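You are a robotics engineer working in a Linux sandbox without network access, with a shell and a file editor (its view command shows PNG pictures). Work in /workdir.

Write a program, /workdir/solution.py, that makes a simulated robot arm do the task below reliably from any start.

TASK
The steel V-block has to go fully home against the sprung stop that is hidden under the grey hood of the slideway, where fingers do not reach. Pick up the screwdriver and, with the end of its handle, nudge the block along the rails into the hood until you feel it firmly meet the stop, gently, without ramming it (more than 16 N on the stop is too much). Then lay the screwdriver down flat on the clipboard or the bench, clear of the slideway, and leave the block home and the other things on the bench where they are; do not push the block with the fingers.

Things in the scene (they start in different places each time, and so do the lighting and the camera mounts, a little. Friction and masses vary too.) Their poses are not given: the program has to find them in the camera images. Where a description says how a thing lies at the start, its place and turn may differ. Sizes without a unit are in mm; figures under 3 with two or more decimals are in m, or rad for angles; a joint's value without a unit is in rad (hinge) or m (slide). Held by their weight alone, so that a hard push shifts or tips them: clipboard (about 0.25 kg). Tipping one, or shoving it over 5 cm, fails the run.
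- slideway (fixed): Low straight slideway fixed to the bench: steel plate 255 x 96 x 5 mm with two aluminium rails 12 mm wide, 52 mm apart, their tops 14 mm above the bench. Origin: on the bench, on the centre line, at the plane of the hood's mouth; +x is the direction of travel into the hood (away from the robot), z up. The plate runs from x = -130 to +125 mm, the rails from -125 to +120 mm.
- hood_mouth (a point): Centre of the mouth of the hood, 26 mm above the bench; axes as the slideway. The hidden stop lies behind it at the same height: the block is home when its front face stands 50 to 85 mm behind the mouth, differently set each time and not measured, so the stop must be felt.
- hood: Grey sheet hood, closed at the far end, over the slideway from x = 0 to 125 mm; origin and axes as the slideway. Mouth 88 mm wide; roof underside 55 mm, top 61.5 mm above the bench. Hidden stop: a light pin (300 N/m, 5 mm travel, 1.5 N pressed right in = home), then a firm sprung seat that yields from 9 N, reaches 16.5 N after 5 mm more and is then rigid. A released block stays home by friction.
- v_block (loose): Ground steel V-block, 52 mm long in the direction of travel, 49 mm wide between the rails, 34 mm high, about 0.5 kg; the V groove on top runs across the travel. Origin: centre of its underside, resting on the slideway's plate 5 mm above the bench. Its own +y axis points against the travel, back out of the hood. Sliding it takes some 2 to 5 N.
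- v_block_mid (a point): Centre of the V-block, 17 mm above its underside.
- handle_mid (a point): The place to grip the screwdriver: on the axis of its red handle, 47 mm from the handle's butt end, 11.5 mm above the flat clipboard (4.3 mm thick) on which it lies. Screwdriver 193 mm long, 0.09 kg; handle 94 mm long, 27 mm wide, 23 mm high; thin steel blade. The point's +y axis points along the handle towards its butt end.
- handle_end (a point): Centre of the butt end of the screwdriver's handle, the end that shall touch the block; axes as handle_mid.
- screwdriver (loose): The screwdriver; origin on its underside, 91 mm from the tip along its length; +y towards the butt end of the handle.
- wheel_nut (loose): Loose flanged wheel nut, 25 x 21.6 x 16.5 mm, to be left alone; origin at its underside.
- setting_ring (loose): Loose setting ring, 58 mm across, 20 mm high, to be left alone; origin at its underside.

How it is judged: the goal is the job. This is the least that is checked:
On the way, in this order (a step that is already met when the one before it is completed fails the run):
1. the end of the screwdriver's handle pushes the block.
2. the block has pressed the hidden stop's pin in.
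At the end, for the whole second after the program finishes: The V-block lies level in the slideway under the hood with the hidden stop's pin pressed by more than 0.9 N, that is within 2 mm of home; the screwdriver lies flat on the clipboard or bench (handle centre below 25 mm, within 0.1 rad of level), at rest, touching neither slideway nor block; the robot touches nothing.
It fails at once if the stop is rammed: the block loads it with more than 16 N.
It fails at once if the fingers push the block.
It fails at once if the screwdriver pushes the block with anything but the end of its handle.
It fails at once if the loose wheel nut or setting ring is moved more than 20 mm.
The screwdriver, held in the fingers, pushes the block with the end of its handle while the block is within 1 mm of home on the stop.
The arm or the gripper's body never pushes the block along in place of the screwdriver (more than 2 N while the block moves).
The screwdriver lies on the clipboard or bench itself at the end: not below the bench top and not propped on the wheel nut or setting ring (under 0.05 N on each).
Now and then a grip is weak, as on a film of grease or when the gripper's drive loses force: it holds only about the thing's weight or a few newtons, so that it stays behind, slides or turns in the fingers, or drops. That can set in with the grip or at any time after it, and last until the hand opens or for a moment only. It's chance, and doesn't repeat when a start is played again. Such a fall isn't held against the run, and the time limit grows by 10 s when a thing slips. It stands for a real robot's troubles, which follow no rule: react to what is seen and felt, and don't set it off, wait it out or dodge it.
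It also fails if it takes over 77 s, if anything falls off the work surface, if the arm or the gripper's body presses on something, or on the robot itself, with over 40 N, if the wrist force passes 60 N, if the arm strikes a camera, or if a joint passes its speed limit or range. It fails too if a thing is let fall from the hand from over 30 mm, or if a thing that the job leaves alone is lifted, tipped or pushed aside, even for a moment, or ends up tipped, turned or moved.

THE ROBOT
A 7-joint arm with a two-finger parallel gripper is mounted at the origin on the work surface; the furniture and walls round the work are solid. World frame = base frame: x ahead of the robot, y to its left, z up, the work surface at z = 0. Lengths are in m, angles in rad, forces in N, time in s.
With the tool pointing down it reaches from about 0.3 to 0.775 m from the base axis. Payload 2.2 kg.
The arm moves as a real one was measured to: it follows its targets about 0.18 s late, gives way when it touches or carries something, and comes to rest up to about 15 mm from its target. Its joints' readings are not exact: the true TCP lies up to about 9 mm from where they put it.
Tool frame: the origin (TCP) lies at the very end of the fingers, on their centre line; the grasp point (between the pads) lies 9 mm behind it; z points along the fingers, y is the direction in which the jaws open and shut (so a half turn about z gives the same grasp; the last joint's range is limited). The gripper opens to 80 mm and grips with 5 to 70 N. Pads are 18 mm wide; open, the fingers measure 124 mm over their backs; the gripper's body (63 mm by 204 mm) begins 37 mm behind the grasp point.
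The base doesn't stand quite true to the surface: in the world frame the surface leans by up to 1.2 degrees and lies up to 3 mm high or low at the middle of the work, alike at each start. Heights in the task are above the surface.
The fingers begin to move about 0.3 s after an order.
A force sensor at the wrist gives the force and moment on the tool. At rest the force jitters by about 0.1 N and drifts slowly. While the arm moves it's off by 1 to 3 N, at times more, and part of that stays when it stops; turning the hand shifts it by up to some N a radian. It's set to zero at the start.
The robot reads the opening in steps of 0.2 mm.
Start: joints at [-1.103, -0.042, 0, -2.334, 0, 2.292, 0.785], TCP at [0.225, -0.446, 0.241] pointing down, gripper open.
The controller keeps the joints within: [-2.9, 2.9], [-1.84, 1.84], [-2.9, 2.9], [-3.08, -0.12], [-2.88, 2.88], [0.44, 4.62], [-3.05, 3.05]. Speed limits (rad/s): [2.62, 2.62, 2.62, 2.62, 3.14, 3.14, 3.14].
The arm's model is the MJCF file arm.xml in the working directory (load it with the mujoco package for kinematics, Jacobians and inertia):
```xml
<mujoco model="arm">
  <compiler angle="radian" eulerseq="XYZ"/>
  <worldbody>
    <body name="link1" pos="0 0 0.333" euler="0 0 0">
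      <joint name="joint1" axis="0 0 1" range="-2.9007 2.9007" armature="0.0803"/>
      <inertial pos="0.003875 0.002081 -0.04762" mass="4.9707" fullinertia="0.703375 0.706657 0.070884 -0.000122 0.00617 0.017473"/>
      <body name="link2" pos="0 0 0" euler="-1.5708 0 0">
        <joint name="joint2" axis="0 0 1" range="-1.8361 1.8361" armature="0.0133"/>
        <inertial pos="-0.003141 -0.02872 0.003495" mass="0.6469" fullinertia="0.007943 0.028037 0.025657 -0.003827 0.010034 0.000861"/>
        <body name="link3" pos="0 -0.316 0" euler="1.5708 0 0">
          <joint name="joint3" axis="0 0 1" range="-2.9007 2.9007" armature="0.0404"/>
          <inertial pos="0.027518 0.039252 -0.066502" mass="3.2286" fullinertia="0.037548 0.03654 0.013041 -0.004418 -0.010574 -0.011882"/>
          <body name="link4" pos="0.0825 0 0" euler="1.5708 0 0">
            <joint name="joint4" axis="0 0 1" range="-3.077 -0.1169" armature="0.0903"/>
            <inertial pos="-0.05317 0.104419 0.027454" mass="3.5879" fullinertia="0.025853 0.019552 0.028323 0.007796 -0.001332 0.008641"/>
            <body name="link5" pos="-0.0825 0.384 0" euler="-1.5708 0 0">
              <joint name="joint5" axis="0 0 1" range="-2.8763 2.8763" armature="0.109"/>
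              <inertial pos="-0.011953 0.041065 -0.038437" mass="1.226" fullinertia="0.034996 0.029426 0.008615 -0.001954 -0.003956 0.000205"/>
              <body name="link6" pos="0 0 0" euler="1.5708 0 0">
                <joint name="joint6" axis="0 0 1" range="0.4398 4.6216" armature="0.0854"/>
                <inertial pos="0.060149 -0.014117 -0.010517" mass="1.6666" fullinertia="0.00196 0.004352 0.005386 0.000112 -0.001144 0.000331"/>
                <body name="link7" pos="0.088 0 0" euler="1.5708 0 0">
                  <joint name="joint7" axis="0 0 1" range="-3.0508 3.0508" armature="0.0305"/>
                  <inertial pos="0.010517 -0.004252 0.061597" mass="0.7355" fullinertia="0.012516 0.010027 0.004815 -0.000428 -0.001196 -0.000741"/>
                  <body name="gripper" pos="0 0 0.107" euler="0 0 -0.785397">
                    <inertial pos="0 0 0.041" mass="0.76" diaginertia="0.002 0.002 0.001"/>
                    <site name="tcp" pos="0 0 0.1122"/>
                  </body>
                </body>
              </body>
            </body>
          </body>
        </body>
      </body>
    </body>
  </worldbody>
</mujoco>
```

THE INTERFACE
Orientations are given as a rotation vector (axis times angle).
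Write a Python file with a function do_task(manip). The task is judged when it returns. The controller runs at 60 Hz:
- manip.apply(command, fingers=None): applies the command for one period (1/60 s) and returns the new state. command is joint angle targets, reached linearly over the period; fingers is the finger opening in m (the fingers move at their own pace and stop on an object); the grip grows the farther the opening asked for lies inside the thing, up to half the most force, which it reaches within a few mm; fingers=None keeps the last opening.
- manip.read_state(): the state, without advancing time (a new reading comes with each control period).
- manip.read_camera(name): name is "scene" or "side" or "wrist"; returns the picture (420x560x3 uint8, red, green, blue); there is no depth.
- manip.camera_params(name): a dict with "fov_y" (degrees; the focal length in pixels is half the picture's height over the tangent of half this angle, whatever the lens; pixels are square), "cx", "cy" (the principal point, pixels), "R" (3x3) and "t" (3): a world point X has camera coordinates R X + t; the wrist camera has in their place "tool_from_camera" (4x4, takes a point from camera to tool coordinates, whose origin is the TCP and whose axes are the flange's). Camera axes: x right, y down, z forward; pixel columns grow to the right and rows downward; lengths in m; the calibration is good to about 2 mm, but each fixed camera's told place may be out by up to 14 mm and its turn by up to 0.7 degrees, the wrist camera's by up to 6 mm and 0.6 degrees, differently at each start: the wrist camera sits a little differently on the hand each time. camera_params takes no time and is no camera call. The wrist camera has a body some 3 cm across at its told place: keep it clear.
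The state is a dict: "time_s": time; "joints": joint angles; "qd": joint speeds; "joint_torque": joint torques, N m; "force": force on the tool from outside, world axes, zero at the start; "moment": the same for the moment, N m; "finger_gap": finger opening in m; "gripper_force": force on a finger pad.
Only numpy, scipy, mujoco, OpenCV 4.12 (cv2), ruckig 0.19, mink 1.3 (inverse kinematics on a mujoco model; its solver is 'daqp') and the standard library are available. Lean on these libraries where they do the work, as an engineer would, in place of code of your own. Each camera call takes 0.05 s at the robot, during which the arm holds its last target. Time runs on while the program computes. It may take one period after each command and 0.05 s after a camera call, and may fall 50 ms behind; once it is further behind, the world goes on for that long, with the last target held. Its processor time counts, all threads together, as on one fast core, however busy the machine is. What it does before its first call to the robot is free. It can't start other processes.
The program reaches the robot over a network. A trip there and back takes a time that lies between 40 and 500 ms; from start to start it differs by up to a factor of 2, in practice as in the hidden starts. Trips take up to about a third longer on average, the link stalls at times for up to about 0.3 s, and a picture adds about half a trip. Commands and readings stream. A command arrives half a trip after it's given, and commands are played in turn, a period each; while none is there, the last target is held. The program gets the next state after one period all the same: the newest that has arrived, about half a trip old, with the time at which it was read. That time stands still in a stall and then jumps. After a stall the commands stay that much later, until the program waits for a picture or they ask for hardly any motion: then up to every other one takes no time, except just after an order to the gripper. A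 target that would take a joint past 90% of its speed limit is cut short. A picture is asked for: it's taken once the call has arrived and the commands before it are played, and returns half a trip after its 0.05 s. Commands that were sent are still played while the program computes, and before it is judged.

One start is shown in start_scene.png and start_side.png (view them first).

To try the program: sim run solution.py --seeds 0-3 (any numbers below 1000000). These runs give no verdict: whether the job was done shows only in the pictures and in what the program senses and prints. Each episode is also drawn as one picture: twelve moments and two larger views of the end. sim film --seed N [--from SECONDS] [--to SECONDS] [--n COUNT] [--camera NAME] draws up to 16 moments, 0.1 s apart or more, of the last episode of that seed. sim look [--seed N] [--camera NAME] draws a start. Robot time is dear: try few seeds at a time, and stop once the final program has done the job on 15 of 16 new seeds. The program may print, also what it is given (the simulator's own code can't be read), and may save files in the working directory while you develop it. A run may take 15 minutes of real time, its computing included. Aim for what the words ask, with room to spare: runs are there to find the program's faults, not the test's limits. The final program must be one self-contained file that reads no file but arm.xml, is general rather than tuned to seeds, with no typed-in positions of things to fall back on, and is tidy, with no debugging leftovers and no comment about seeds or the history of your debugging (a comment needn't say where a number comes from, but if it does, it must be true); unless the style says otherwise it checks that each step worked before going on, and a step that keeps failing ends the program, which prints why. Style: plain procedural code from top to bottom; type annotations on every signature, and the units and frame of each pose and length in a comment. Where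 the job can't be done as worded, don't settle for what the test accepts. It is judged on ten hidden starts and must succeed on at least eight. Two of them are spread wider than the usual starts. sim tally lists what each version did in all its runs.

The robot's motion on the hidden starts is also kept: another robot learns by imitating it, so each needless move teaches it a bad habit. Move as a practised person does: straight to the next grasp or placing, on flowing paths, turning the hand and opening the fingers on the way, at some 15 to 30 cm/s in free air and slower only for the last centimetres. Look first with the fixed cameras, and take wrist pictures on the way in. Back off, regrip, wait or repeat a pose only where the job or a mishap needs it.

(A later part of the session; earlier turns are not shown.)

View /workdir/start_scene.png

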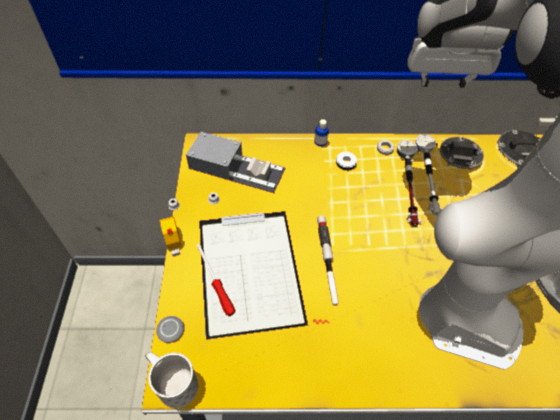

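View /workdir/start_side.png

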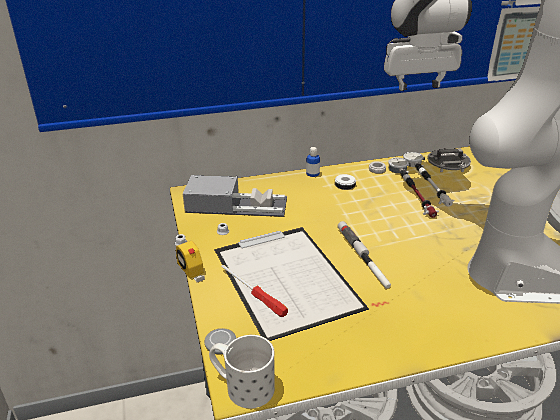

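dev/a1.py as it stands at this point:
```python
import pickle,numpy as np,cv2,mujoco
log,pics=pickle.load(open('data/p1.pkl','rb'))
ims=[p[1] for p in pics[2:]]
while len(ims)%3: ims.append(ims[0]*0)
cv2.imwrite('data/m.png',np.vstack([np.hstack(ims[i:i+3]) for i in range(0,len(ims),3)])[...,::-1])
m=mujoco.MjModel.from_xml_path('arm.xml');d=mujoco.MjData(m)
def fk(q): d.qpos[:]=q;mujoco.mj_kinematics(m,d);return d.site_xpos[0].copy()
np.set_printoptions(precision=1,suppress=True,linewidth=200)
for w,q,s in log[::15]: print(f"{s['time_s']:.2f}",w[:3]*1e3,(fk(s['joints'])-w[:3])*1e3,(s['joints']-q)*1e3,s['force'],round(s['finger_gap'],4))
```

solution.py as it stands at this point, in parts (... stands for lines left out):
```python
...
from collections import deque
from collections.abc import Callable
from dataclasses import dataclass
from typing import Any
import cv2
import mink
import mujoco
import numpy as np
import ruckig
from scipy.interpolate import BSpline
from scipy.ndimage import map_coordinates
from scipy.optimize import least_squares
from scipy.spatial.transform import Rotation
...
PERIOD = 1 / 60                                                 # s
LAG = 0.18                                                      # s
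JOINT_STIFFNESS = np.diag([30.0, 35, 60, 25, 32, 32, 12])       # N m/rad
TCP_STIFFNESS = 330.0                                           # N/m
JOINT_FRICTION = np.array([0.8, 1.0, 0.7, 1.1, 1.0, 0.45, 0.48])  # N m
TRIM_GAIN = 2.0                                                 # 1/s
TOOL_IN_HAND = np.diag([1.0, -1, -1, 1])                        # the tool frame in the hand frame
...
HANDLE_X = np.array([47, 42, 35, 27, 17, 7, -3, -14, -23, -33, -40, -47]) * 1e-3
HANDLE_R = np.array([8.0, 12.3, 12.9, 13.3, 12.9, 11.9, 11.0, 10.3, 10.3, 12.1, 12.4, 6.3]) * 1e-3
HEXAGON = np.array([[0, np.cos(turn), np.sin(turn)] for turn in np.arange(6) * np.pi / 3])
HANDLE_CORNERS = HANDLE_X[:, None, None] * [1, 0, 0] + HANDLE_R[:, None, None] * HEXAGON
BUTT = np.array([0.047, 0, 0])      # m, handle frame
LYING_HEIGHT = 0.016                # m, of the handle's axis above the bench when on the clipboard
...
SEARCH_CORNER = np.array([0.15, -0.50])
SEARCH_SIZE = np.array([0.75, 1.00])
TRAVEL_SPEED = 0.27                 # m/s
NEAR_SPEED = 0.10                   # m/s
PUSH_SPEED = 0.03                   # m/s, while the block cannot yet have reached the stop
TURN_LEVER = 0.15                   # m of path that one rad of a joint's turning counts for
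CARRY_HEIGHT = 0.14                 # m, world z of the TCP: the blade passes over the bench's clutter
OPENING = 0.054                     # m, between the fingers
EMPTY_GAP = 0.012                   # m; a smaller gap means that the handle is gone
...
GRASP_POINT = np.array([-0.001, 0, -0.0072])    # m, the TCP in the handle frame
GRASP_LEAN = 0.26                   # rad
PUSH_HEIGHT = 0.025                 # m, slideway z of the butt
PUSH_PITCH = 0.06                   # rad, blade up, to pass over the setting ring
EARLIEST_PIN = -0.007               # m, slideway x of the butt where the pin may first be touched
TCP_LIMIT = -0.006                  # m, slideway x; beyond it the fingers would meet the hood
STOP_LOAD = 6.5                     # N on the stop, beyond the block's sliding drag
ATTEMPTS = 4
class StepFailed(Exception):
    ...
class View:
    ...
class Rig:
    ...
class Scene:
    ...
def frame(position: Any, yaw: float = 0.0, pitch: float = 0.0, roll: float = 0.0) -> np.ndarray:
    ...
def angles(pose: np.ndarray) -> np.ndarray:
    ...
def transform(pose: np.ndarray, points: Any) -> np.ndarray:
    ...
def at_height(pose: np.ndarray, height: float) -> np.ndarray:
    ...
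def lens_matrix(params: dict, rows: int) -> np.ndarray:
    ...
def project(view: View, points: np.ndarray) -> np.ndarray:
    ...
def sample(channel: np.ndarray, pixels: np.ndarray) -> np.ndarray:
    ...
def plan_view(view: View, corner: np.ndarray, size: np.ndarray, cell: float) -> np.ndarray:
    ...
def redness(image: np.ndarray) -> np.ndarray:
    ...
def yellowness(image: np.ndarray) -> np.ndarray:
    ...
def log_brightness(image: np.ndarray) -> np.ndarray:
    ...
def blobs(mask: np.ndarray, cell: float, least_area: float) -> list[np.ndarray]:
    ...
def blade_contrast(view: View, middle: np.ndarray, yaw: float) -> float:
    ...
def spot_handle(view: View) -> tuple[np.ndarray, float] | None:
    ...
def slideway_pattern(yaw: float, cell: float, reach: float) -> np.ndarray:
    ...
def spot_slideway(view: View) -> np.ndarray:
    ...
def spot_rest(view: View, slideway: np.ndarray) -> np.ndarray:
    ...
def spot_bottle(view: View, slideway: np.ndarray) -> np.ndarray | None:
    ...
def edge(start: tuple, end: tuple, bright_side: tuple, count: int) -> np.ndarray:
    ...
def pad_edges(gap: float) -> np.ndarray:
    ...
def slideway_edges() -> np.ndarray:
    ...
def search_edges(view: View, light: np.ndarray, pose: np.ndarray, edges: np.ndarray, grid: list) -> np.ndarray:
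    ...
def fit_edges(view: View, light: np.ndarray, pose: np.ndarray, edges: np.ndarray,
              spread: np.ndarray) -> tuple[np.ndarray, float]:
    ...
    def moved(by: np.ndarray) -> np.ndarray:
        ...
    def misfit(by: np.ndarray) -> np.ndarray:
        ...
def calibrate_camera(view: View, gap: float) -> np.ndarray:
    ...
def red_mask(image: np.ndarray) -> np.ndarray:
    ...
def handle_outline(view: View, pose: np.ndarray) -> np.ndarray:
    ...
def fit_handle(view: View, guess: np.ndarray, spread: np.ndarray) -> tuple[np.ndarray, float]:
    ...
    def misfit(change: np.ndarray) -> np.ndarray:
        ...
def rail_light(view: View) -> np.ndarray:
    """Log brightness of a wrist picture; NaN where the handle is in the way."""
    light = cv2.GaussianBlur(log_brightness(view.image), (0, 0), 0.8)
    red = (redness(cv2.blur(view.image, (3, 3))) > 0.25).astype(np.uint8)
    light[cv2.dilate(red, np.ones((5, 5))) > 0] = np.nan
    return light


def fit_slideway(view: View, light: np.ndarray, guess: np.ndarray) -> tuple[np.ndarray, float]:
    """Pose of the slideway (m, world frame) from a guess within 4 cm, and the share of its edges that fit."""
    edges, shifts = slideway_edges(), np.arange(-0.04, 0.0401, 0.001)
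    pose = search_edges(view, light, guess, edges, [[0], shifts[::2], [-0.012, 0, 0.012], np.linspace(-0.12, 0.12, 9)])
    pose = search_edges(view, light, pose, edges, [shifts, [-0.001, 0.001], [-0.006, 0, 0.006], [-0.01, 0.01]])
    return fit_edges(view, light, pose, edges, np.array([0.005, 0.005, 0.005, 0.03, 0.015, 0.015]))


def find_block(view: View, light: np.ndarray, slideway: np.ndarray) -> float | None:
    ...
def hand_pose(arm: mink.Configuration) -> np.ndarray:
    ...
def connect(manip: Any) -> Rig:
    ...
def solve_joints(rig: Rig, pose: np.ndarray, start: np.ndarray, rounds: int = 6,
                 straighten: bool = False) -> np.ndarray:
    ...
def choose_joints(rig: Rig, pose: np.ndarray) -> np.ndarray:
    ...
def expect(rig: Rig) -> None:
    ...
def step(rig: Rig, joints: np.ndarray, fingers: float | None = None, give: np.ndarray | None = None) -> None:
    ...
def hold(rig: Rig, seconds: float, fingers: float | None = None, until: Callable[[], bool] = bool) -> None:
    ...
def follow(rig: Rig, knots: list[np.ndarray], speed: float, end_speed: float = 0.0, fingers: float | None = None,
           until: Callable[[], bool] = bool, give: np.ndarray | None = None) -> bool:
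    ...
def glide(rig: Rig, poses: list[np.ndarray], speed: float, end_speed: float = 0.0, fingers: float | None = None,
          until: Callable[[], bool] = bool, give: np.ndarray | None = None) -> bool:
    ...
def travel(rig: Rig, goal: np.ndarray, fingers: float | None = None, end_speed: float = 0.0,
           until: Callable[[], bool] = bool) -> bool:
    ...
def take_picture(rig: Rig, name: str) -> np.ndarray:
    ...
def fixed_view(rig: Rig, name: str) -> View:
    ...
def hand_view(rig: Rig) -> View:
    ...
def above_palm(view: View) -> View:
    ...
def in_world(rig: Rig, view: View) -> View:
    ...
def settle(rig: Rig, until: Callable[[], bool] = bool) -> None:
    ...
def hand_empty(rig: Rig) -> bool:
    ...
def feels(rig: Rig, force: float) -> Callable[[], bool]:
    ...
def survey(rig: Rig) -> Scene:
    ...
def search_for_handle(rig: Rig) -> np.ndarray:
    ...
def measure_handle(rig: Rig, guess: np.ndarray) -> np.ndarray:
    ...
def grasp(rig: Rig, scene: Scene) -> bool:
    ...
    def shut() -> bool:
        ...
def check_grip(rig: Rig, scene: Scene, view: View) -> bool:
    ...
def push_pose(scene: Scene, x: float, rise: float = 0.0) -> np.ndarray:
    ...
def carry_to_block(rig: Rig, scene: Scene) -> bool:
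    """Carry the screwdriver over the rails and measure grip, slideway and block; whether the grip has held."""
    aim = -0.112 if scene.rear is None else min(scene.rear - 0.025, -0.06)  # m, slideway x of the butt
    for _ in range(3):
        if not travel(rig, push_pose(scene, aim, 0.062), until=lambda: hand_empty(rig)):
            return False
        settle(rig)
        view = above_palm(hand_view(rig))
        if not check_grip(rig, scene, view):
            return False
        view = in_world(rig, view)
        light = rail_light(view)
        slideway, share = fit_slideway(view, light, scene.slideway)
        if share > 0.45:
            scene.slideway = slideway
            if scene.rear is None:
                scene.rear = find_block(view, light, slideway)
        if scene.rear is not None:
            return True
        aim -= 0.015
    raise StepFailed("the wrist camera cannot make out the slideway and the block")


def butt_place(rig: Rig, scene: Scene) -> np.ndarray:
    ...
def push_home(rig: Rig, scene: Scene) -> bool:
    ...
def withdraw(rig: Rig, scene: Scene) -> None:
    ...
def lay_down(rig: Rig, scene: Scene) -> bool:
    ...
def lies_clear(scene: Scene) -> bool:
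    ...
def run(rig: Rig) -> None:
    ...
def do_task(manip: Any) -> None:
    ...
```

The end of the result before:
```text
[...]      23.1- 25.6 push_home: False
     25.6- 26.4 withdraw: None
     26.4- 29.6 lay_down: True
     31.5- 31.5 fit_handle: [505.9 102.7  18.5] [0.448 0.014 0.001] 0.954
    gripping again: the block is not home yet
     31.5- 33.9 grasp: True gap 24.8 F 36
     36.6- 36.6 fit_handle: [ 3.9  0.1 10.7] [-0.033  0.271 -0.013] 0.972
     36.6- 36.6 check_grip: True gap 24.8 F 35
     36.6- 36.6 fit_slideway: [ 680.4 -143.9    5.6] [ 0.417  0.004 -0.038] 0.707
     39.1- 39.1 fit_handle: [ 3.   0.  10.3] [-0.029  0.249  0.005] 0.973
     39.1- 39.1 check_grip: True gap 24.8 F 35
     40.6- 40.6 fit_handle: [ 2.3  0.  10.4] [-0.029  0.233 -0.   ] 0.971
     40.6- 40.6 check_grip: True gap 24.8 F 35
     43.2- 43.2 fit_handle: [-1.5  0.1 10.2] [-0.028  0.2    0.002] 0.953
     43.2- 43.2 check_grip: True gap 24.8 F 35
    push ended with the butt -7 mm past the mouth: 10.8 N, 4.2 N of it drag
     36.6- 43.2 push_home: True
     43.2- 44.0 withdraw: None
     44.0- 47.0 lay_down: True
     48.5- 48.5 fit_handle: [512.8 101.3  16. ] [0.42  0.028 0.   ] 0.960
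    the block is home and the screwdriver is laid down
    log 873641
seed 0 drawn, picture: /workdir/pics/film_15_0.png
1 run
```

```bash
cd /workdir; cat > dev/an.py <<'E'
import sys,pickle;sys.path.insert(0,'.')
from solution import *
np.set_printoptions(precision=1,suppress=True,linewidth=220)
L=pickle.load(open(f'data/r_{sys.argv[1]}.pkl','rb'));t0,t1,n=float(sys.argv[2]),float(sys.argv[3]),int(sys.argv[4])
c=mink.Configuration(mujoco.MjModel.from_xml_path('arm.xml'))
Ss=[(e[2],e[3][0]) for e in L['ev'] if e[0]=='fit_slideway']
S=([s for t,s in Ss if t<=t1] or [np.eye(4)])[-1]
if len(sys.argv)>5:S=np.eye(4)
Si=np.linalg.inv(S)
for ref,cmd,f,st,trim in L['steps'][::n]:
    if t0<=st['time_s']<=t1:
        c.update(st['joints']);H=Si@hand_pose(c);R=Si@ref
        print('%.2f'%st['time_s'],'ref',R[:3,3]*1e3,'act',H[:3,3]*1e3,'dang',(angles(H)-angles(R))*1e3,'F',st['force']@S[:3,:3],'M',st['moment']@S[:3,:3]*100,'gap %.1f %.0f'%(st['finger_gap']*1e3,st['gripper_force']),'trim',(trim*1e3).round())
ims=[p[1].copy() for p in L['pics'] if p[0]=='wrist']
for im,p in zip(ims,[p for p in L['pics'] if p[0]=='wrist']): cv2.putText(im,'%.1f'%p[2]['time_s'],(5,25),0,.8,(0,255,0),2)
ims=[cv2.resize(i,None,fx=.8,fy=.8) for i in ims[1:]]
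while len(ims)%4: ims.append(ims[0]*0)
cv2.imwrite('data/m.png',np.vstack([np.hstack(ims[i:i+4]) for i in range(0,len(ims),4)])[...,::-1])
E
python dev/an.py 873641 4.4 7.5 8 w; python dev/an.py 873641 9.8 13.3 6;  python dev/an.py 873641 36.4 44.2 8
```

View /workdir/data/m.png

View /workdir/pics/film_15_0.png

```text
4.45 ref [442.7 258.3 108. ] act [442.8 245.6 109.3] dang [-13.2  14.7 -11. ] F [-0.3  1.5 -1.5] M [32.6 36.4  0.9] gap 54.1 0 trim [-0. -0. -2.  0.  1.  1. -2.]
4.78 ref [442.7 258.3 108. ] act [440.9 258.6 105.5] dang [-0.8  0.7 -8.7] F [-1.  -0.5 -0.6] M [25.2 35.8  0.3] gap 54.1 0 trim [-4. -2. -4.  0.  2.  2. -6.]
4.94 ref [444.4 258.4 105.2] act [443.5 256.  106.3] dang [-6.1 -1.5 -7.4] F [-0.2 -0.1 -0. ] M [23.1 34.9 -0.4] gap 54.1 0 trim [-6. -3. -2. -1.  3.  3. -9.]
5.08 ref [450.9 258.4  93.6] act [444.  255.6 106.4] dang [-6.6  0.4 -6.4] F [-0.8 -0.1 -0.6] M [24.9 37.6  1.2] gap 54.1 0 trim [ -8.  -5.  -0.  -2.   4.   4. -11.]
5.20 ref [461.1 257.7  72.4] act [445.  255.6 106. ] dang [-7.7  3.3 -3. ] F [-1.1 -0.6 -0.4] M [24.1 38.5 -0.8] gap 54.1 0 trim [ -7.  -4.   1.  -1.   4.   4. -10.]
5.34 ref [470.  255.6  48.6] act [449.7 254.4 100. ] dang [-12.7   5.1   3.9] F [-0.9 -0.2  0.9] M [22.4 37.7 -1.6] gap 54.1 0 trim [-6. -3.  1. -1.  3.  4. -8.]
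5.47 ref [474.4 253.6  32.7] act [456.9 252.8  85.7] dang [-15.    4.9   7.5] F [-1.5 -0.4  0.6] M [23.1 34.2  1. ] gap 54.1 0 trim [-5. -1.  1. -0.  2.  3. -6.]
5.60 ref [476.2 252.5  24.8] act [465.  250.2  62.5] dang [-12.7   4.5   5.4] F [-0.7  0.   0.5] M [24.4 34.3 -0.3] gap 54.1 0 trim [-3.  1.  1.  1.  2.  3. -5.]
5.74 ref [478.1 251.5  17.1] act [470.7 247.8  38.4] dang [-9.7  5.   0.1] F [ 0.1 -1.1  0.2] M [24.3 36.1 -0.6] gap 54.1 0 trim [-2.  3.  1.  3.  2.  2. -4.]
5.88 ref [479.8 250.5   9.6] act [473.9 247.4  23.5] dang [-7.2  4.8 -3.2] F [-0.5 -1.1  0.2] M [22.9 37.  -1. ] gap 54.1 0 trim [-0.  2.  1.  4.  1.  0. -4.]
6.00 ref [480.3 250.2   7.4] act [476.1 248.   16.7] dang [-5.9  3.6 -3.4] F [0.1 0.4 0.3] M [24.7 36.9  0.1] gap 54.1 0 trim [ 1. -0.  1.  5.  1. -1. -4.]
6.14 ref [480.3 250.2   7.4] act [478.4 248.7  11. ] dang [-4.6  2.  -2.6] F [-1.1 -0.  -0.3] M [24.2 36.2 -1.2] gap 54.1 0 trim [ 2. -1.  1.  6.  1. -2. -4.]
6.28 ref [480.3 250.2   7.4] act [480.  249.3   7.8] dang [-3.1  0.8 -2.3] F [-1.1 -0.2 -0.5] M [24.5 36.7 -0.2] gap 54.1 0 trim [ 3. -3.  0.  6.  1. -3. -5.]
6.40 ref [480.3 250.2   7.4] act [481.1 250.1   7.6] dang [-2.2 -0.5 -1.2] F [-0.7 -0.2 -0.6] M [23.9 38.4 -1.2] gap 54.1 0 trim [ 4. -4.  0.  5.  1. -3. -5.]
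6.53 ref [480.3 250.2   7.4] act [482.  250.7   8.2] dang [-1.8 -1.7  0.4] F [-1.  -0.4 -0.1] M [23.2 36.5 -0.3] gap 54.1 0 trim [ 4. -5.  0.  3.  1. -2. -6.]
6.66 ref [480.3 250.2   7.4] act [482.3 251.    8.4] dang [-1.5 -2.1  1. ] F [-0.6 -0.1 -0.2] M [23.7 38.1  0. ] gap 47.0 0 trim [ 5. -5. -0.  2.  1. -1. -6.]
6.81 ref [480.3 250.2   7.4] act [482.3 251.    8.4] dang [-1.2 -2.2  0.9] F [-0.7 -0.3 -0.3] M [23.4 38.2 -1.5] gap 32.4 0 trim [ 5. -6. -0.  0.  2. -0. -7.]
6.94 ref [480.3 250.2   7.4] act [482.4 250.9   8.5] dang [-1.2 -2.2  0.9] F [-0.5 -0.1 -0.5] M [24.4 33.7 -1.7] gap 25.0 35 trim [ 5. -6. -1. -1.  2.  1. -7.]
7.08 ref [480.3 250.2   7.4] act [482.4 250.9   8.5] dang [-1.3 -2.3  0.9] F [-0.4 -0.1 -0.6] M [24.6 33.5 -0.4] gap 24.8 35 trim [ 6. -6. -1. -3.  3.  2. -8.]
7.21 ref [480.7 250.5  11.7] act [482.4 250.9   8.5] dang [-1.  -2.   0.9] F [-0.6 -0.1 -0.4] M [24.8 33.5 -0.1] gap 24.8 35 trim [ 6. -6. -1. -4.  3.  3. -8.]
7.33 ref [481.8 251.2  26.2] act [482.4 250.9   8.5] dang [-0.5 -1.4  0.8] F [-0.6 -0.  -0.6] M [25.5 33.9 -1.1] gap 24.8 35 trim [ 6. -6. -1. -6.  3.  3. -9.]
7.47 ref [483.1 251.3  51.3] act [482.7 251.2   9.2] dang [-1.4 -1.3  2.6] F [-1.1  0.  -1.9] M [25.9 44.4 -1.7] gap 24.8 35 trim [ 6. -6. -1. -6.  3.  3. -8.]
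9.81 ref [-164.9   10.1   90.2] act [-163.4   16.9  102. ] dang [-49.9   2.6   9.2] F [-2.6 -1.3 -1.3] M [12.2 35.8 -3.3] gap 24.8 35 trim [-1.  1.  2.  1.  1.  2. -4.]
9.91 ref [-164.9   10.1   90.2] act [-169.6   10.1   94.8] dang [-30.5   4.8   6. ] F [-2.3 -0.3 -2.2] M [13.8 37.2 -4.5] gap 24.8 35 trim [-1.  3.  4.  2.  1.  4. -6.]
10.36 ref [-164.7   10.    89.7] act [-164.1   12.1   86. ] dang [0.6 1.7 3.3] F [-1.6 -0.7 -1.2] M [21.2 29.8 -0. ] gap 24.8 35 trim [ 1.  2.  3.  2.  1.  3. -5.]
10.43 ref [-162.8    8.6   85.6] act [-163.9   11.9   86.2] dang [  3.4   3.6 -12. ] F [-1.6 -0.5 -1.2] M [21.6 30.4 -1.1] gap 24.8 35 trim [ 2. -0.  2.  1.  1.  2. -5.]
10.54 ref [-159.2    6.2   77.5] act [-163.7   11.7   86.4] dang [  8.    8.7 -40.4] F [-1.4 -0.5 -1.1] M [22.4 31.5 -1. ] gap 24.8 35 trim [ 2. -2.  0.  1.  1.  1. -5.]
10.65 ref [-155.2    4.2   68.8] act [-162.9   11.6   86.2] dang [ 11.3  14.2 -65.3] F [-1.6 -0.7 -0.4] M [19.7 32.4 -0.8] gap 24.8 35 trim [ 2. -2.  0.  1.  2.  0. -6.]
10.75 ref [-151.1    2.6   59.8] act [-161.4   11.5   83.4] dang [ 12.3  21.4 -76.2] F [-2.2 -0.8  0.1] M [19.6 31.3 -0.7] gap 24.8 35 trim [ 1. -2.  1.  2.  2. -0. -6.]
10.86 ref [-147.1    1.3   50.7] act [-159.    10.1   77.4] dang [ 11.7  27.5 -76.1] F [-2.5 -0.7 -1. ] M [14.7 32.8 -0.2] gap 24.8 35 trim [ 0. -0.  1.  3.  2. -1. -6.]
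10.94 ref [-143.2    0.5   41.6] act [-156.8    8.5   70.9] dang [ 12.1  33.  -76.6] F [-1.4 -1.3 -1.1] M [10.7 34.  -0.6] gap 24.8 35 trim [-1.  1.  1.  4.  2. -0. -5.]
11.06 ref [-139.3   -0.    32.4] act [-153.2    6.1   59.9] dang [ 10.2  33.  -64. ] F [-0.8 -0.3 -0.7] M [ 4.9 35.3 -2. ] gap 24.8 35 trim [-1.  2.  2.  4.  1. -0. -5.]
11.15 ref [-134.9   -0.2   24.1] act [-150.1    4.4   50.6] dang [  9.2  31.4 -55.3] F [-2.3 -0.  -1.6] M [-0.1 35.5 -1. ] gap 24.8 35 trim [-1.  2.  2.  5.  0.  0. -4.]
11.22 ref [-130.8   -0.1   20.8] act [-147.5    3.2   43.1] dang [  7.3  27.3 -45.5] F [-1.4  0.  -1.1] M [-3.  36.8 -0.7] gap 24.8 35 trim [-1.  3.  2.  5. -0.  0. -4.]
11.35 ref [-128.2   -0.1   20.7] act [-143.     1.8   31.5] dang [  1.4  16.8 -23.5] F [-2.4 -0.6 -0.9] M [-6.5 39.6 -1.6] gap 24.8 35 trim [-1.  4.  2.  7. -1.  1. -4.]
11.45 ref [-125.2   -0.1   20.7] act [-139.2    1.1   24.1] dang [-6.3 10.4 -8.9] F [-16.1   8.1  20.1] M [186.6 216.5  57.9] gap 24.8 35 trim [-1.  4.  2.  7. -2.  1. -4.]
11.53 ref [-122.4   -0.1   20.7] act [-138.5    0.8   24.5] dang [-11.2   9.7  -1.9] F [-4.7  0.7  1.5] M [17.8 72.5  5.7] gap 24.8 35 trim [-2.  3.  2.  6. -2.  2. -6.]
11.65 ref [-119.4   -0.1   20.7] act [-133.    -0.7   24.9] dang [-7.4  5.3 -2.2] F [-4.3  0.   3.6] M [ 1.7 78.2  1.9] gap 24.8 35 trim [-3.  3.  3.  6. -3.  4. -9.]
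11.75 ref [-116.4   -0.1   20.7] act [-128.5   -0.9   25. ] dang [-2.5  2.5 -3.8] F [-4.5 -1.1  2.3] M [-3.5 80.1  1.2] gap 24.8 35 trim [ -3.   5.   4.   5.  -3.   5. -10.]
11.86 ref [-113.4   -0.1   20.7] act [-126.8   -0.9   25. ] dang [ 3.7  4.8 -4.7] F [-8.9  0.8  4.6] M [ 20.1 155.5   8.1] gap 24.8 36 trim [ -4.   6.   5.   5.  -3.   7. -11.]
11.96 ref [-110.5   -0.1   20.7] act [-126.8   -0.9   25.1] dang [ 6.3  8.3 -4.2] F [-9.4  0.7  4.4] M [ 23.1 175.3   5.5] gap 24.8 36 trim [ -5.   8.   6.   5.  -1.   9. -12.]
12.05 ref [-107.8   -0.1   20.7] act [-126.7   -0.9   25.1] dang [ 7.4 11.5 -3.8] F [-11.1   1.2   4.9] M [ 25.6 198.7   7.6] gap 24.8 36 trim [ -7.   9.   8.   4.   1.  12. -13.]
12.16 ref [-105.5   -0.1   20.7] act [-126.4   -0.9   25. ] dang [ 7.9 14.7 -3.3] F [-12.6   1.5   5.8] M [ 31.6 229.   12.2] gap 24.8 37 trim [ -9.  11.  10.   3.   4.  16. -15.]
12.47 ref [-103.9   -0.1   20.7] act [-125.5   -1.    25. ] dang [ 6.1 18.2 -1.2] F [-16.1   2.5   8.6] M [ 49.4 283.9  21.7] gap 24.8 38 trim [-11.  14.  13.   4.   7.  20. -17.]
12.56 ref [-105.5   -0.2   20.9] act [-125.4   -0.9   25. ] dang [ 5.4 17.5 -0.8] F [-16.1   2.3   8.6] M [ 49.8 284.6  21. ] gap 24.8 38 trim [ -7.  21.  14.  13.   9.  21. -14.]
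12.67 ref [-112.2   -0.5   22.1] act [-125.4   -0.9   25. ] dang [ 4.2 14.2 -0.5] F [-16.6   2.1   8.5] M [ 48.4 290.4  19.7] gap 24.8 38 trim [ -3.  29.  15.  23.  10.  23. -10.]
12.77 ref [-121.7   -0.8   24.9] act [-125.4   -0.9   25. ] dang [ 3.7  9.9 -0.6] F [-16.4   1.8   8.4] M [ 42.7 291.1  15.6] gap 24.8 38 trim [ 1. 36. 16. 32. 12. 24. -7.]
12.87 ref [-130.5   -0.8   29.6] act [-125.4   -1.    25. ] dang [ 4.9  5.5 -1.2] F [-15.6   1.7   7.7] M [ 41.4 277.5   9.8] gap 24.8 39 trim [ 4. 41. 16. 38. 13. 24. -4.]
12.96 ref [-137.4   -0.5   36.8] act [-125.5   -1.1   25.1] dang [ 6.3  2.  -1.5] F [-12.6   2.    6.5] M [ 50.8 224.7   5.9] gap 24.8 39 trim [ 6. 42. 16. 40. 14. 24. -2.]
13.07 ref [-140.9    0.1   46.1] act [-125.6   -1.1   25.3] dang [ 6.3 -1.6 -0. ] F [-6.7  0.2  0.7] M [  8.3 137.1  -4.4] gap 24.8 38 trim [ 6. 41. 16. 39. 14. 23. -1.]
13.18 ref [-141.4    0.5   55.1] act [-125.7   -1.2   25.6] dang [ 4.  -5.5  3.1] F [-4.2 -0.  -2. ] M [-1.5 97.4 -2.6] gap 24.8 37 trim [ 5. 36. 15. 35. 14. 21. -1.]
13.28 ref [-141.4    0.9   68.1] act [-125.8   -1.2   27.5] dang [ -0.8 -10.2   5.5] F [-3.2  0.7 -4.1] M [-3.  87.5  1.2] gap 24.8 35 trim [ 5. 29. 13. 29. 13. 18. -1.]
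36.71 ref [-151.1   -0.4   80.3] act [-156.9   -9.4   67.6] dang [26.7 10.8 -7.5] F [-1.7 -0.2 -1.3] M [16.4 33.7  2.1] gap 24.8 35 trim [-11.  30.  -5.  19.  11.  15.  -4.]
36.85 ref [-150.5   -0.6   76.1] act [-156.6   -9.8   67.9] dang [ 23.3  12.4 -10.9] F [-1.8 -0.3 -0.9] M [17.1 34.8  0.4] gap 24.8 35 trim [-7. 21. -3. 15. 14. 11.  5.]
36.98 ref [-148.8   -0.9   63.9] act [-156.5   -9.9   68.1] dang [ 15.3  18.  -18.7] F [-1.4 -0.1 -0.9] M [15.9 35.2  3. ] gap 24.8 35 trim [-4. 12. -1. 10. 18.  8. 13.]
37.12 ref [-146.9   -1.    50.6] act [-155.1   -8.5   67.6] dang [ -5.6  17.2 -19.2] F [-2.1 -0.7 -0.8] M [14.3 37.   1.5] gap 24.8 35 trim [-2.  6.  1.  6. 19.  5. 17.]
37.26 ref [-144.9   -1.    37.5] act [-152.1   -4.7   62.9] dang [-27.   12.2 -14.7] F [-1.9 -0.5  0.2] M [13.6 35.2  1.4] gap 24.8 35 trim [-2.  3.  2.  4. 17.  4. 17.]
37.38 ref [-141.7   -0.7   24.6] act [-149.6   -1.4   53.8] dang [-37.2  11.7 -14.7] F [-1.4 -0.6 -0.1] M [13.5 38.3  1.9] gap 24.8 35 trim [-1.  3.  3.  4. 13.  4. 14.]
37.52 ref [-136.3   -0.3   16.9] act [-147.4    0.9   41.1] dang [-34.3  14.1 -19.4] F [-1.8 -1.3 -1.8] M [12.6 39.   1.6] gap 24.8 35 trim [-2.  4.  3.  5.  9.  3. 10.]
37.66 ref [-132.5   -0.3   16.5] act [-144.8    2.3   26.8] dang [-29.7  11.8 -11.4] F [-2.6 -0.5 -0.9] M [ 8.6 42.3  1.6] gap 24.8 35 trim [-2.  5.  3.  7.  6.  2.  4.]
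37.79 ref [-128.5   -0.3   16.5] act [-140.5    2.6   16.5] dang [-26.9   7.3   2.4] F [-2.1  0.1 -1.3] M [10.5 41.1  3. ] gap 24.8 35 trim [-4.  4.  4.  8.  4.  2. -2.]
37.92 ref [-124.5   -0.3   16.5] act [-135.8    0.7   12.9] dang [-26.8   3.1   4.7] F [-1.9 -0.5 -1. ] M [ 6.5 42.   1.6] gap 24.8 35 trim [-5.  1.  4.  7.  2.  0. -8.]
38.05 ref [-120.5   -0.3   16.5] act [-131.4   -0.2   13.3] dang [-23.1   1.7   5.7] F [-6.1  0.1  0. ] M [  8.6 125.2  -4.9] gap 24.8 37 trim [ -6.  -3.   5.   5.   0.  -1. -13.]
38.17 ref [-116.5   -0.3   16.5] act [-130.    -0.7   14.2] dang [-17.    4.3   6.4] F [-4.7  0.   0.4] M [ 8.  81.8 -0.4] gap 24.8 36 trim [ -6.  -6.   5.   3.  -1.  -1. -17.]
38.32 ref [-112.5   -0.3   16.5] act [-125.7   -1.    16.2] dang [-4.3  5.1  2.7] F [-4.7 -0.4 -1.9] M [ -4.3 119.    0.6] gap 24.8 35 trim [ -6.  -7.   6.   2.   0.   0. -21.]
38.44 ref [-108.5   -0.3   16.5] act [-123.2   -0.8   16.5] dang [3.6 7.4 1.1] F [-5.5 -1.6 -1.8] M [-17.1 133.9  -5.9] gap 24.8 35 trim [ -7.  -7.   7.   0.   2.   3. -23.]
38.57 ref [-104.5   -0.3   16.5] act [-120.9   -1.4   16.7] dang [ 8.5  8.3 -1. ] F [-5.8 -0.6 -1.8] M [-11.3 134.2  -2.7] gap 24.8 35 trim [ -8.  -8.   8.  -1.   5.   6. -24.]
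38.71 ref [-100.5   -0.3   16.5] act [-117.5   -1.6   16.9] dang [12.8  7.8 -2.7] F [-5.6 -1.4 -2.5] M [-14.2 135.   -4.5] gap 24.8 35 trim [-10.  -8.  10.  -3.   7.   9. -24.]
39.19 ref [-95.9  -0.1  17.1] act [-106.3   -1.3   16.4] dang [ 14.9 -18.3  -5.5] F [-6.1 -0.8 -1.8] M [-10.6 140.9  -5.2] gap 24.8 35 trim [-11.  -8.  12.  -4.   9.  10. -22.]
39.33 ref [-91.9  -0.1  17.1] act [-106.4   -1.4   16.3] dang [ 13.9 -14.6  -4.1] F [-6.2  0.1 -0.7] M [  1.  125.7   0.7] gap 24.8 36 trim [-10.  -8.  12.  -5.  10.  11. -20.]
39.46 ref [-87.9  -0.1  17.1] act [-104.6   -1.2   16.9] dang [10.1 -2.6 -1.5] F [-6.6 -0.6 -1.6] M [-13.7 137.6  -3.3] gap 24.8 35 trim [-10.  -9.  12.  -6.  11.  11. -17.]
39.57 ref [-83.9  -0.1  17.1] act [-101.5   -0.7   17.8] dang [ 7.2  0.5 -0.8] F [-6.5 -1.4 -2.1] M [-22.7 139.5  -8.4] gap 24.8 35 trim [-10.  -9.  12.  -8.  12.  13. -16.]
39.73 ref [-79.9  -0.1  17.1] act [-96.5  -0.5  18.3] dang [ 3.2  1.3 -1. ] F [-6.2 -2.  -1.7] M [-22.6 137.4  -7.1] gap 24.8 35 trim [-11.  -9.  13.  -8.  12.  15. -15.]
39.87 ref [-75.9  -0.1  17.1] act [-92.7  -0.3  17.9] dang [ 1.   1.  -0.8] F [-6.2 -2.  -2. ] M [-22.2 138.7  -7.9] gap 24.8 35 trim [-12.  -8.  14.  -8.  12.  16. -15.]
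39.99 ref [-71.9  -0.1  17.1] act [-89.1  -0.2  17.5] dang [-0.4  0.6 -0.6] F [-5.9 -1.5 -2.2] M [-23.3 139.   -7.8] gap 24.8 35 trim [-12.  -8.  15.  -9.  12.  16. -15.]
40.13 ref [-67.9  -0.1  17.1] act [-85.1  -0.2  17.1] dang [-1.3  0.2 -0.3] F [-6.5 -1.3 -2.1] M [-23.  139.6  -7.4] gap 24.8 35 trim [-12.  -7.  15.  -9.  11.  16. -15.]
40.23 ref [-63.9  -0.1  17.1] act [-82.4  -0.2  17. ] dang [-1.6  0.2 -0.1] F [-6.7 -1.3 -1.8] M [-22.7 140.8  -6.7] gap 24.8 35 trim [-13.  -8.  15.  -9.  11.  16. -15.]
40.61 ref [-59.4  -0.1  17.2] act [-71.4  -0.1  17.1] dang [ -0.4 -16.5  -0.4] F [-6.2 -1.7 -2.2] M [-25.4 137.8  -7.6] gap 24.8 35 trim [-12.  -8.  15.  -9.  11.  16. -15.]
40.74 ref [-55.8  -0.1  17.2] act [-69.3  -0.2  16.9] dang [ -0.3 -16.7  -0.5] F [-6.3 -1.7 -1.5] M [-21.4 136.8  -7.4] gap 24.8 35 trim [-12.  -8.  15.  -9.  11.  16. -15.]
40.88 ref [-52.9  -0.1  17.2] act [-68.4  -0.4  17. ] dang [ 0.  -5.3  0.7] F [-7.1 -1.5 -1.2] M [-18.8 142.7  -6.2] gap 24.8 35 trim [-11.  -8.  14.  -9.  11.  16. -15.]
41.02 ref [-50.7  -0.1  17.2] act [-65.   -0.1  17.9] dang [ 0.2 -0.9  0.8] F [-6.5 -2.  -1.9] M [-27.8 140.7  -9.2] gap 24.8 35 trim [-11.  -8.  14. -10.  11.  17. -15.]
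41.13 ref [-49.   -0.1  17.2] act [-62.4  -0.1  17.8] dang [-0.2  0.4  0.2] F [-6.8 -1.4 -1.5] M [-27.  139.1 -10.3] gap 24.8 35 trim [-11.  -8.  14. -10.  12.  18. -15.]
41.27 ref [-47.4  -0.1  17.2] act [-59.9  -0.2  17.5] dang [-0.2  0.7 -0.3] F [-6.4 -1.8 -1.5] M [-22.6 139.3  -7.1] gap 24.8 35 trim [-11.  -8.  14. -10.  12.  18. -16.]
41.39 ref [-45.8  -0.1  17.2] act [-58.2  -0.2  17.4] dang [-0.2  0.3 -0.6] F [-6.2 -1.6 -1.2] M [-20.6 137.9  -6.8] gap 24.8 35 trim [-11.  -8.  14. -11.  12.  19. -16.]
41.52 ref [-44.2  -0.1  17.2] act [-56.5  -0.2  17.4] dang [-0.  -0.1 -0.7] F [-6.8 -1.8 -1.3] M [-22.1 137.5  -8.2] gap 24.8 35 trim [-11.  -8.  15. -11.  12.  19. -16.]
41.67 ref [-42.7  -0.1  17.2] act [-55.   -0.2  17.3] dang [ 0.  -0.1 -0.5] F [-7.  -1.7 -1.2] M [-20.9 145.1  -6.2] gap 24.8 35 trim [-11.  -8.  15. -11.  12.  19. -16.]
41.81 ref [-41.1  -0.1  17.2] act [-54.   -0.3  17.2] dang [ 0.1  0.8 -0.1] F [-7.7 -1.3 -1.1] M [-18.4 150.9  -4. ] gap 24.8 35 trim [-11.  -8.  15. -11.  12.  19. -16.]
41.95 ref [-39.5  -0.1  17.2] act [-52.9  -0.3  17.3] dang [0.1 1.6 0.4] F [-7.9 -1.7 -0.9] M [-17.5 157.4  -4.8] gap 24.8 35 trim [-12.  -8.  15. -11.  12.  19. -16.]
42.08 ref [-37.9  -0.1  17.2] act [-52.   -0.3  17.2] dang [0.1 2.6 0.9] F [-8.  -1.5 -0.9] M [-18.1 163.6  -4.8] gap 24.8 35 trim [-12.  -8.  15. -12.  12.  20. -16.]
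42.21 ref [-36.3  -0.1  17.2] act [-51.1  -0.3  17.2] dang [0.1 3.3 1.1] F [-7.8 -1.2 -0.7] M [-18.1 170.5  -2. ] gap 24.8 35 trim [-12.  -8.  16. -13.  13.  22. -16.]
42.35 ref [-34.8  -0.1  17.2] act [-50.9  -0.3  16.9] dang [0.  5.3 1.8] F [-9.8 -1.3 -0.4] M [-11.4 192.9   0. ] gap 24.8 35 trim [-13.  -9.  17. -14.  13.  24. -17.]
42.48 ref [-33.4  -0.1  17.2] act [-50.9  -0.3  16.9] dang [0.  6.9 2.5] F [-10.6  -1.2  -0. ] M [-10.8 207.7  -0. ] gap 24.8 35 trim [-13.  -9.  17. -16.  14.  26. -17.]
42.60 ref [-32.2  -0.1  17.2] act [-50.8  -0.3  16.9] dang [0.1 8.2 2.9] F [-11.5  -1.1   0.2] M [ -8.3 220.6   2.2] gap 24.8 35 trim [-14. -10.  19. -18.  14.  29. -18.]
42.73 ref [-31.1  -0.1  17.2] act [-50.8  -0.3  16.8] dang [-0.   9.   3.2] F [-12.2  -0.8   0.4] M [ -6.6 234.    3.8] gap 24.8 35 trim [-15. -11.  20. -20.  15.  33. -19.]
42.88 ref [-30.   -0.1  17.2] act [-50.8  -0.3  16.8] dang [-0.2  9.2  3.2] F [-12.6  -0.9   0.7] M [ -7.5 246.2   3.9] gap 24.8 35 trim [-16. -12.  21. -23.  16.  37. -20.]
43.00 ref [-29.   -0.1  17.2] act [-50.8  -0.3  16.8] dang [-0.3  9.2  3.2] F [-13.2  -0.9   0.7] M [ -5.7 255.    4.4] gap 24.8 35 trim [-18. -12.  23. -25.  17.  41. -21.]
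43.37 ref [-31.3  -0.1  17.2] act [-50.7  -0.3  16.8] dang [-0.4  7.   3.1] F [-13.8  -0.8   0.7] M [ -6.2 266.6   4.8] gap 24.8 35 trim [-12.  -4.  22.  -8.  16.  36. -15.]
43.48 ref [-42.3  -0.4  17.8] act [-50.7  -0.3  16.8] dang [ 0.  -2.4  3. ] F [-14.1  -1.2   0.8] M [-11.9 277.2   2.4] gap 24.8 35 trim [-5.  5. 21.  8. 15. 31. -9.]
43.64 ref [-55.5  -0.4  19.5] act [-50.7  -0.5  16.9] dang [  7.7 -10.7  -1.3] F [-13.   -1.9   0.4] M [-20.7 257.8  -2. ] gap 24.8 35 trim [-0. 11. 20. 21. 15. 25. -4.]
43.77 ref [-68.1  -0.3  23.8] act [-50.9  -1.2  17. ] dang [ 18.5 -17.7  -6.4] F [-10.9  -1.1   0.3] M [ -5.7 213.1   1.4] gap 24.8 35 trim [ 2. 13. 17. 24. 14. 20. -1.]
43.88 ref [-76.5  -0.1  33.8] act [-51.1  -1.5  17.7] dang [ 25.6 -22.4 -10.3] F [-6.5 -1.9 -1.3] M [-17.2 139.3  -5.6] gap 24.8 35 trim [ 3. 11. 14. 22. 13. 15.  2.]
44.02 ref [-77.8  -0.3  46.3] act [-52.   -1.1  20.6] dang [ 32.2 -25.8 -15.8] F [-1.2 -0.6 -1.5] M [ 6.7 34.6  2.4] gap 24.8 35 trim [ 4.  7. 11. 17. 13. 11.  4.]
44.17 ref [-77.3  -1.1  63.9] act [-53.8  -0.2  27.7] dang [ 34.6 -27.6 -19.6] F [-0.6  0.5 -0.6] M [ 9.2 32.8  1.8] gap 24.8 35 trim [ 3.  1.  8. 10. 12.  7.  6.]
```

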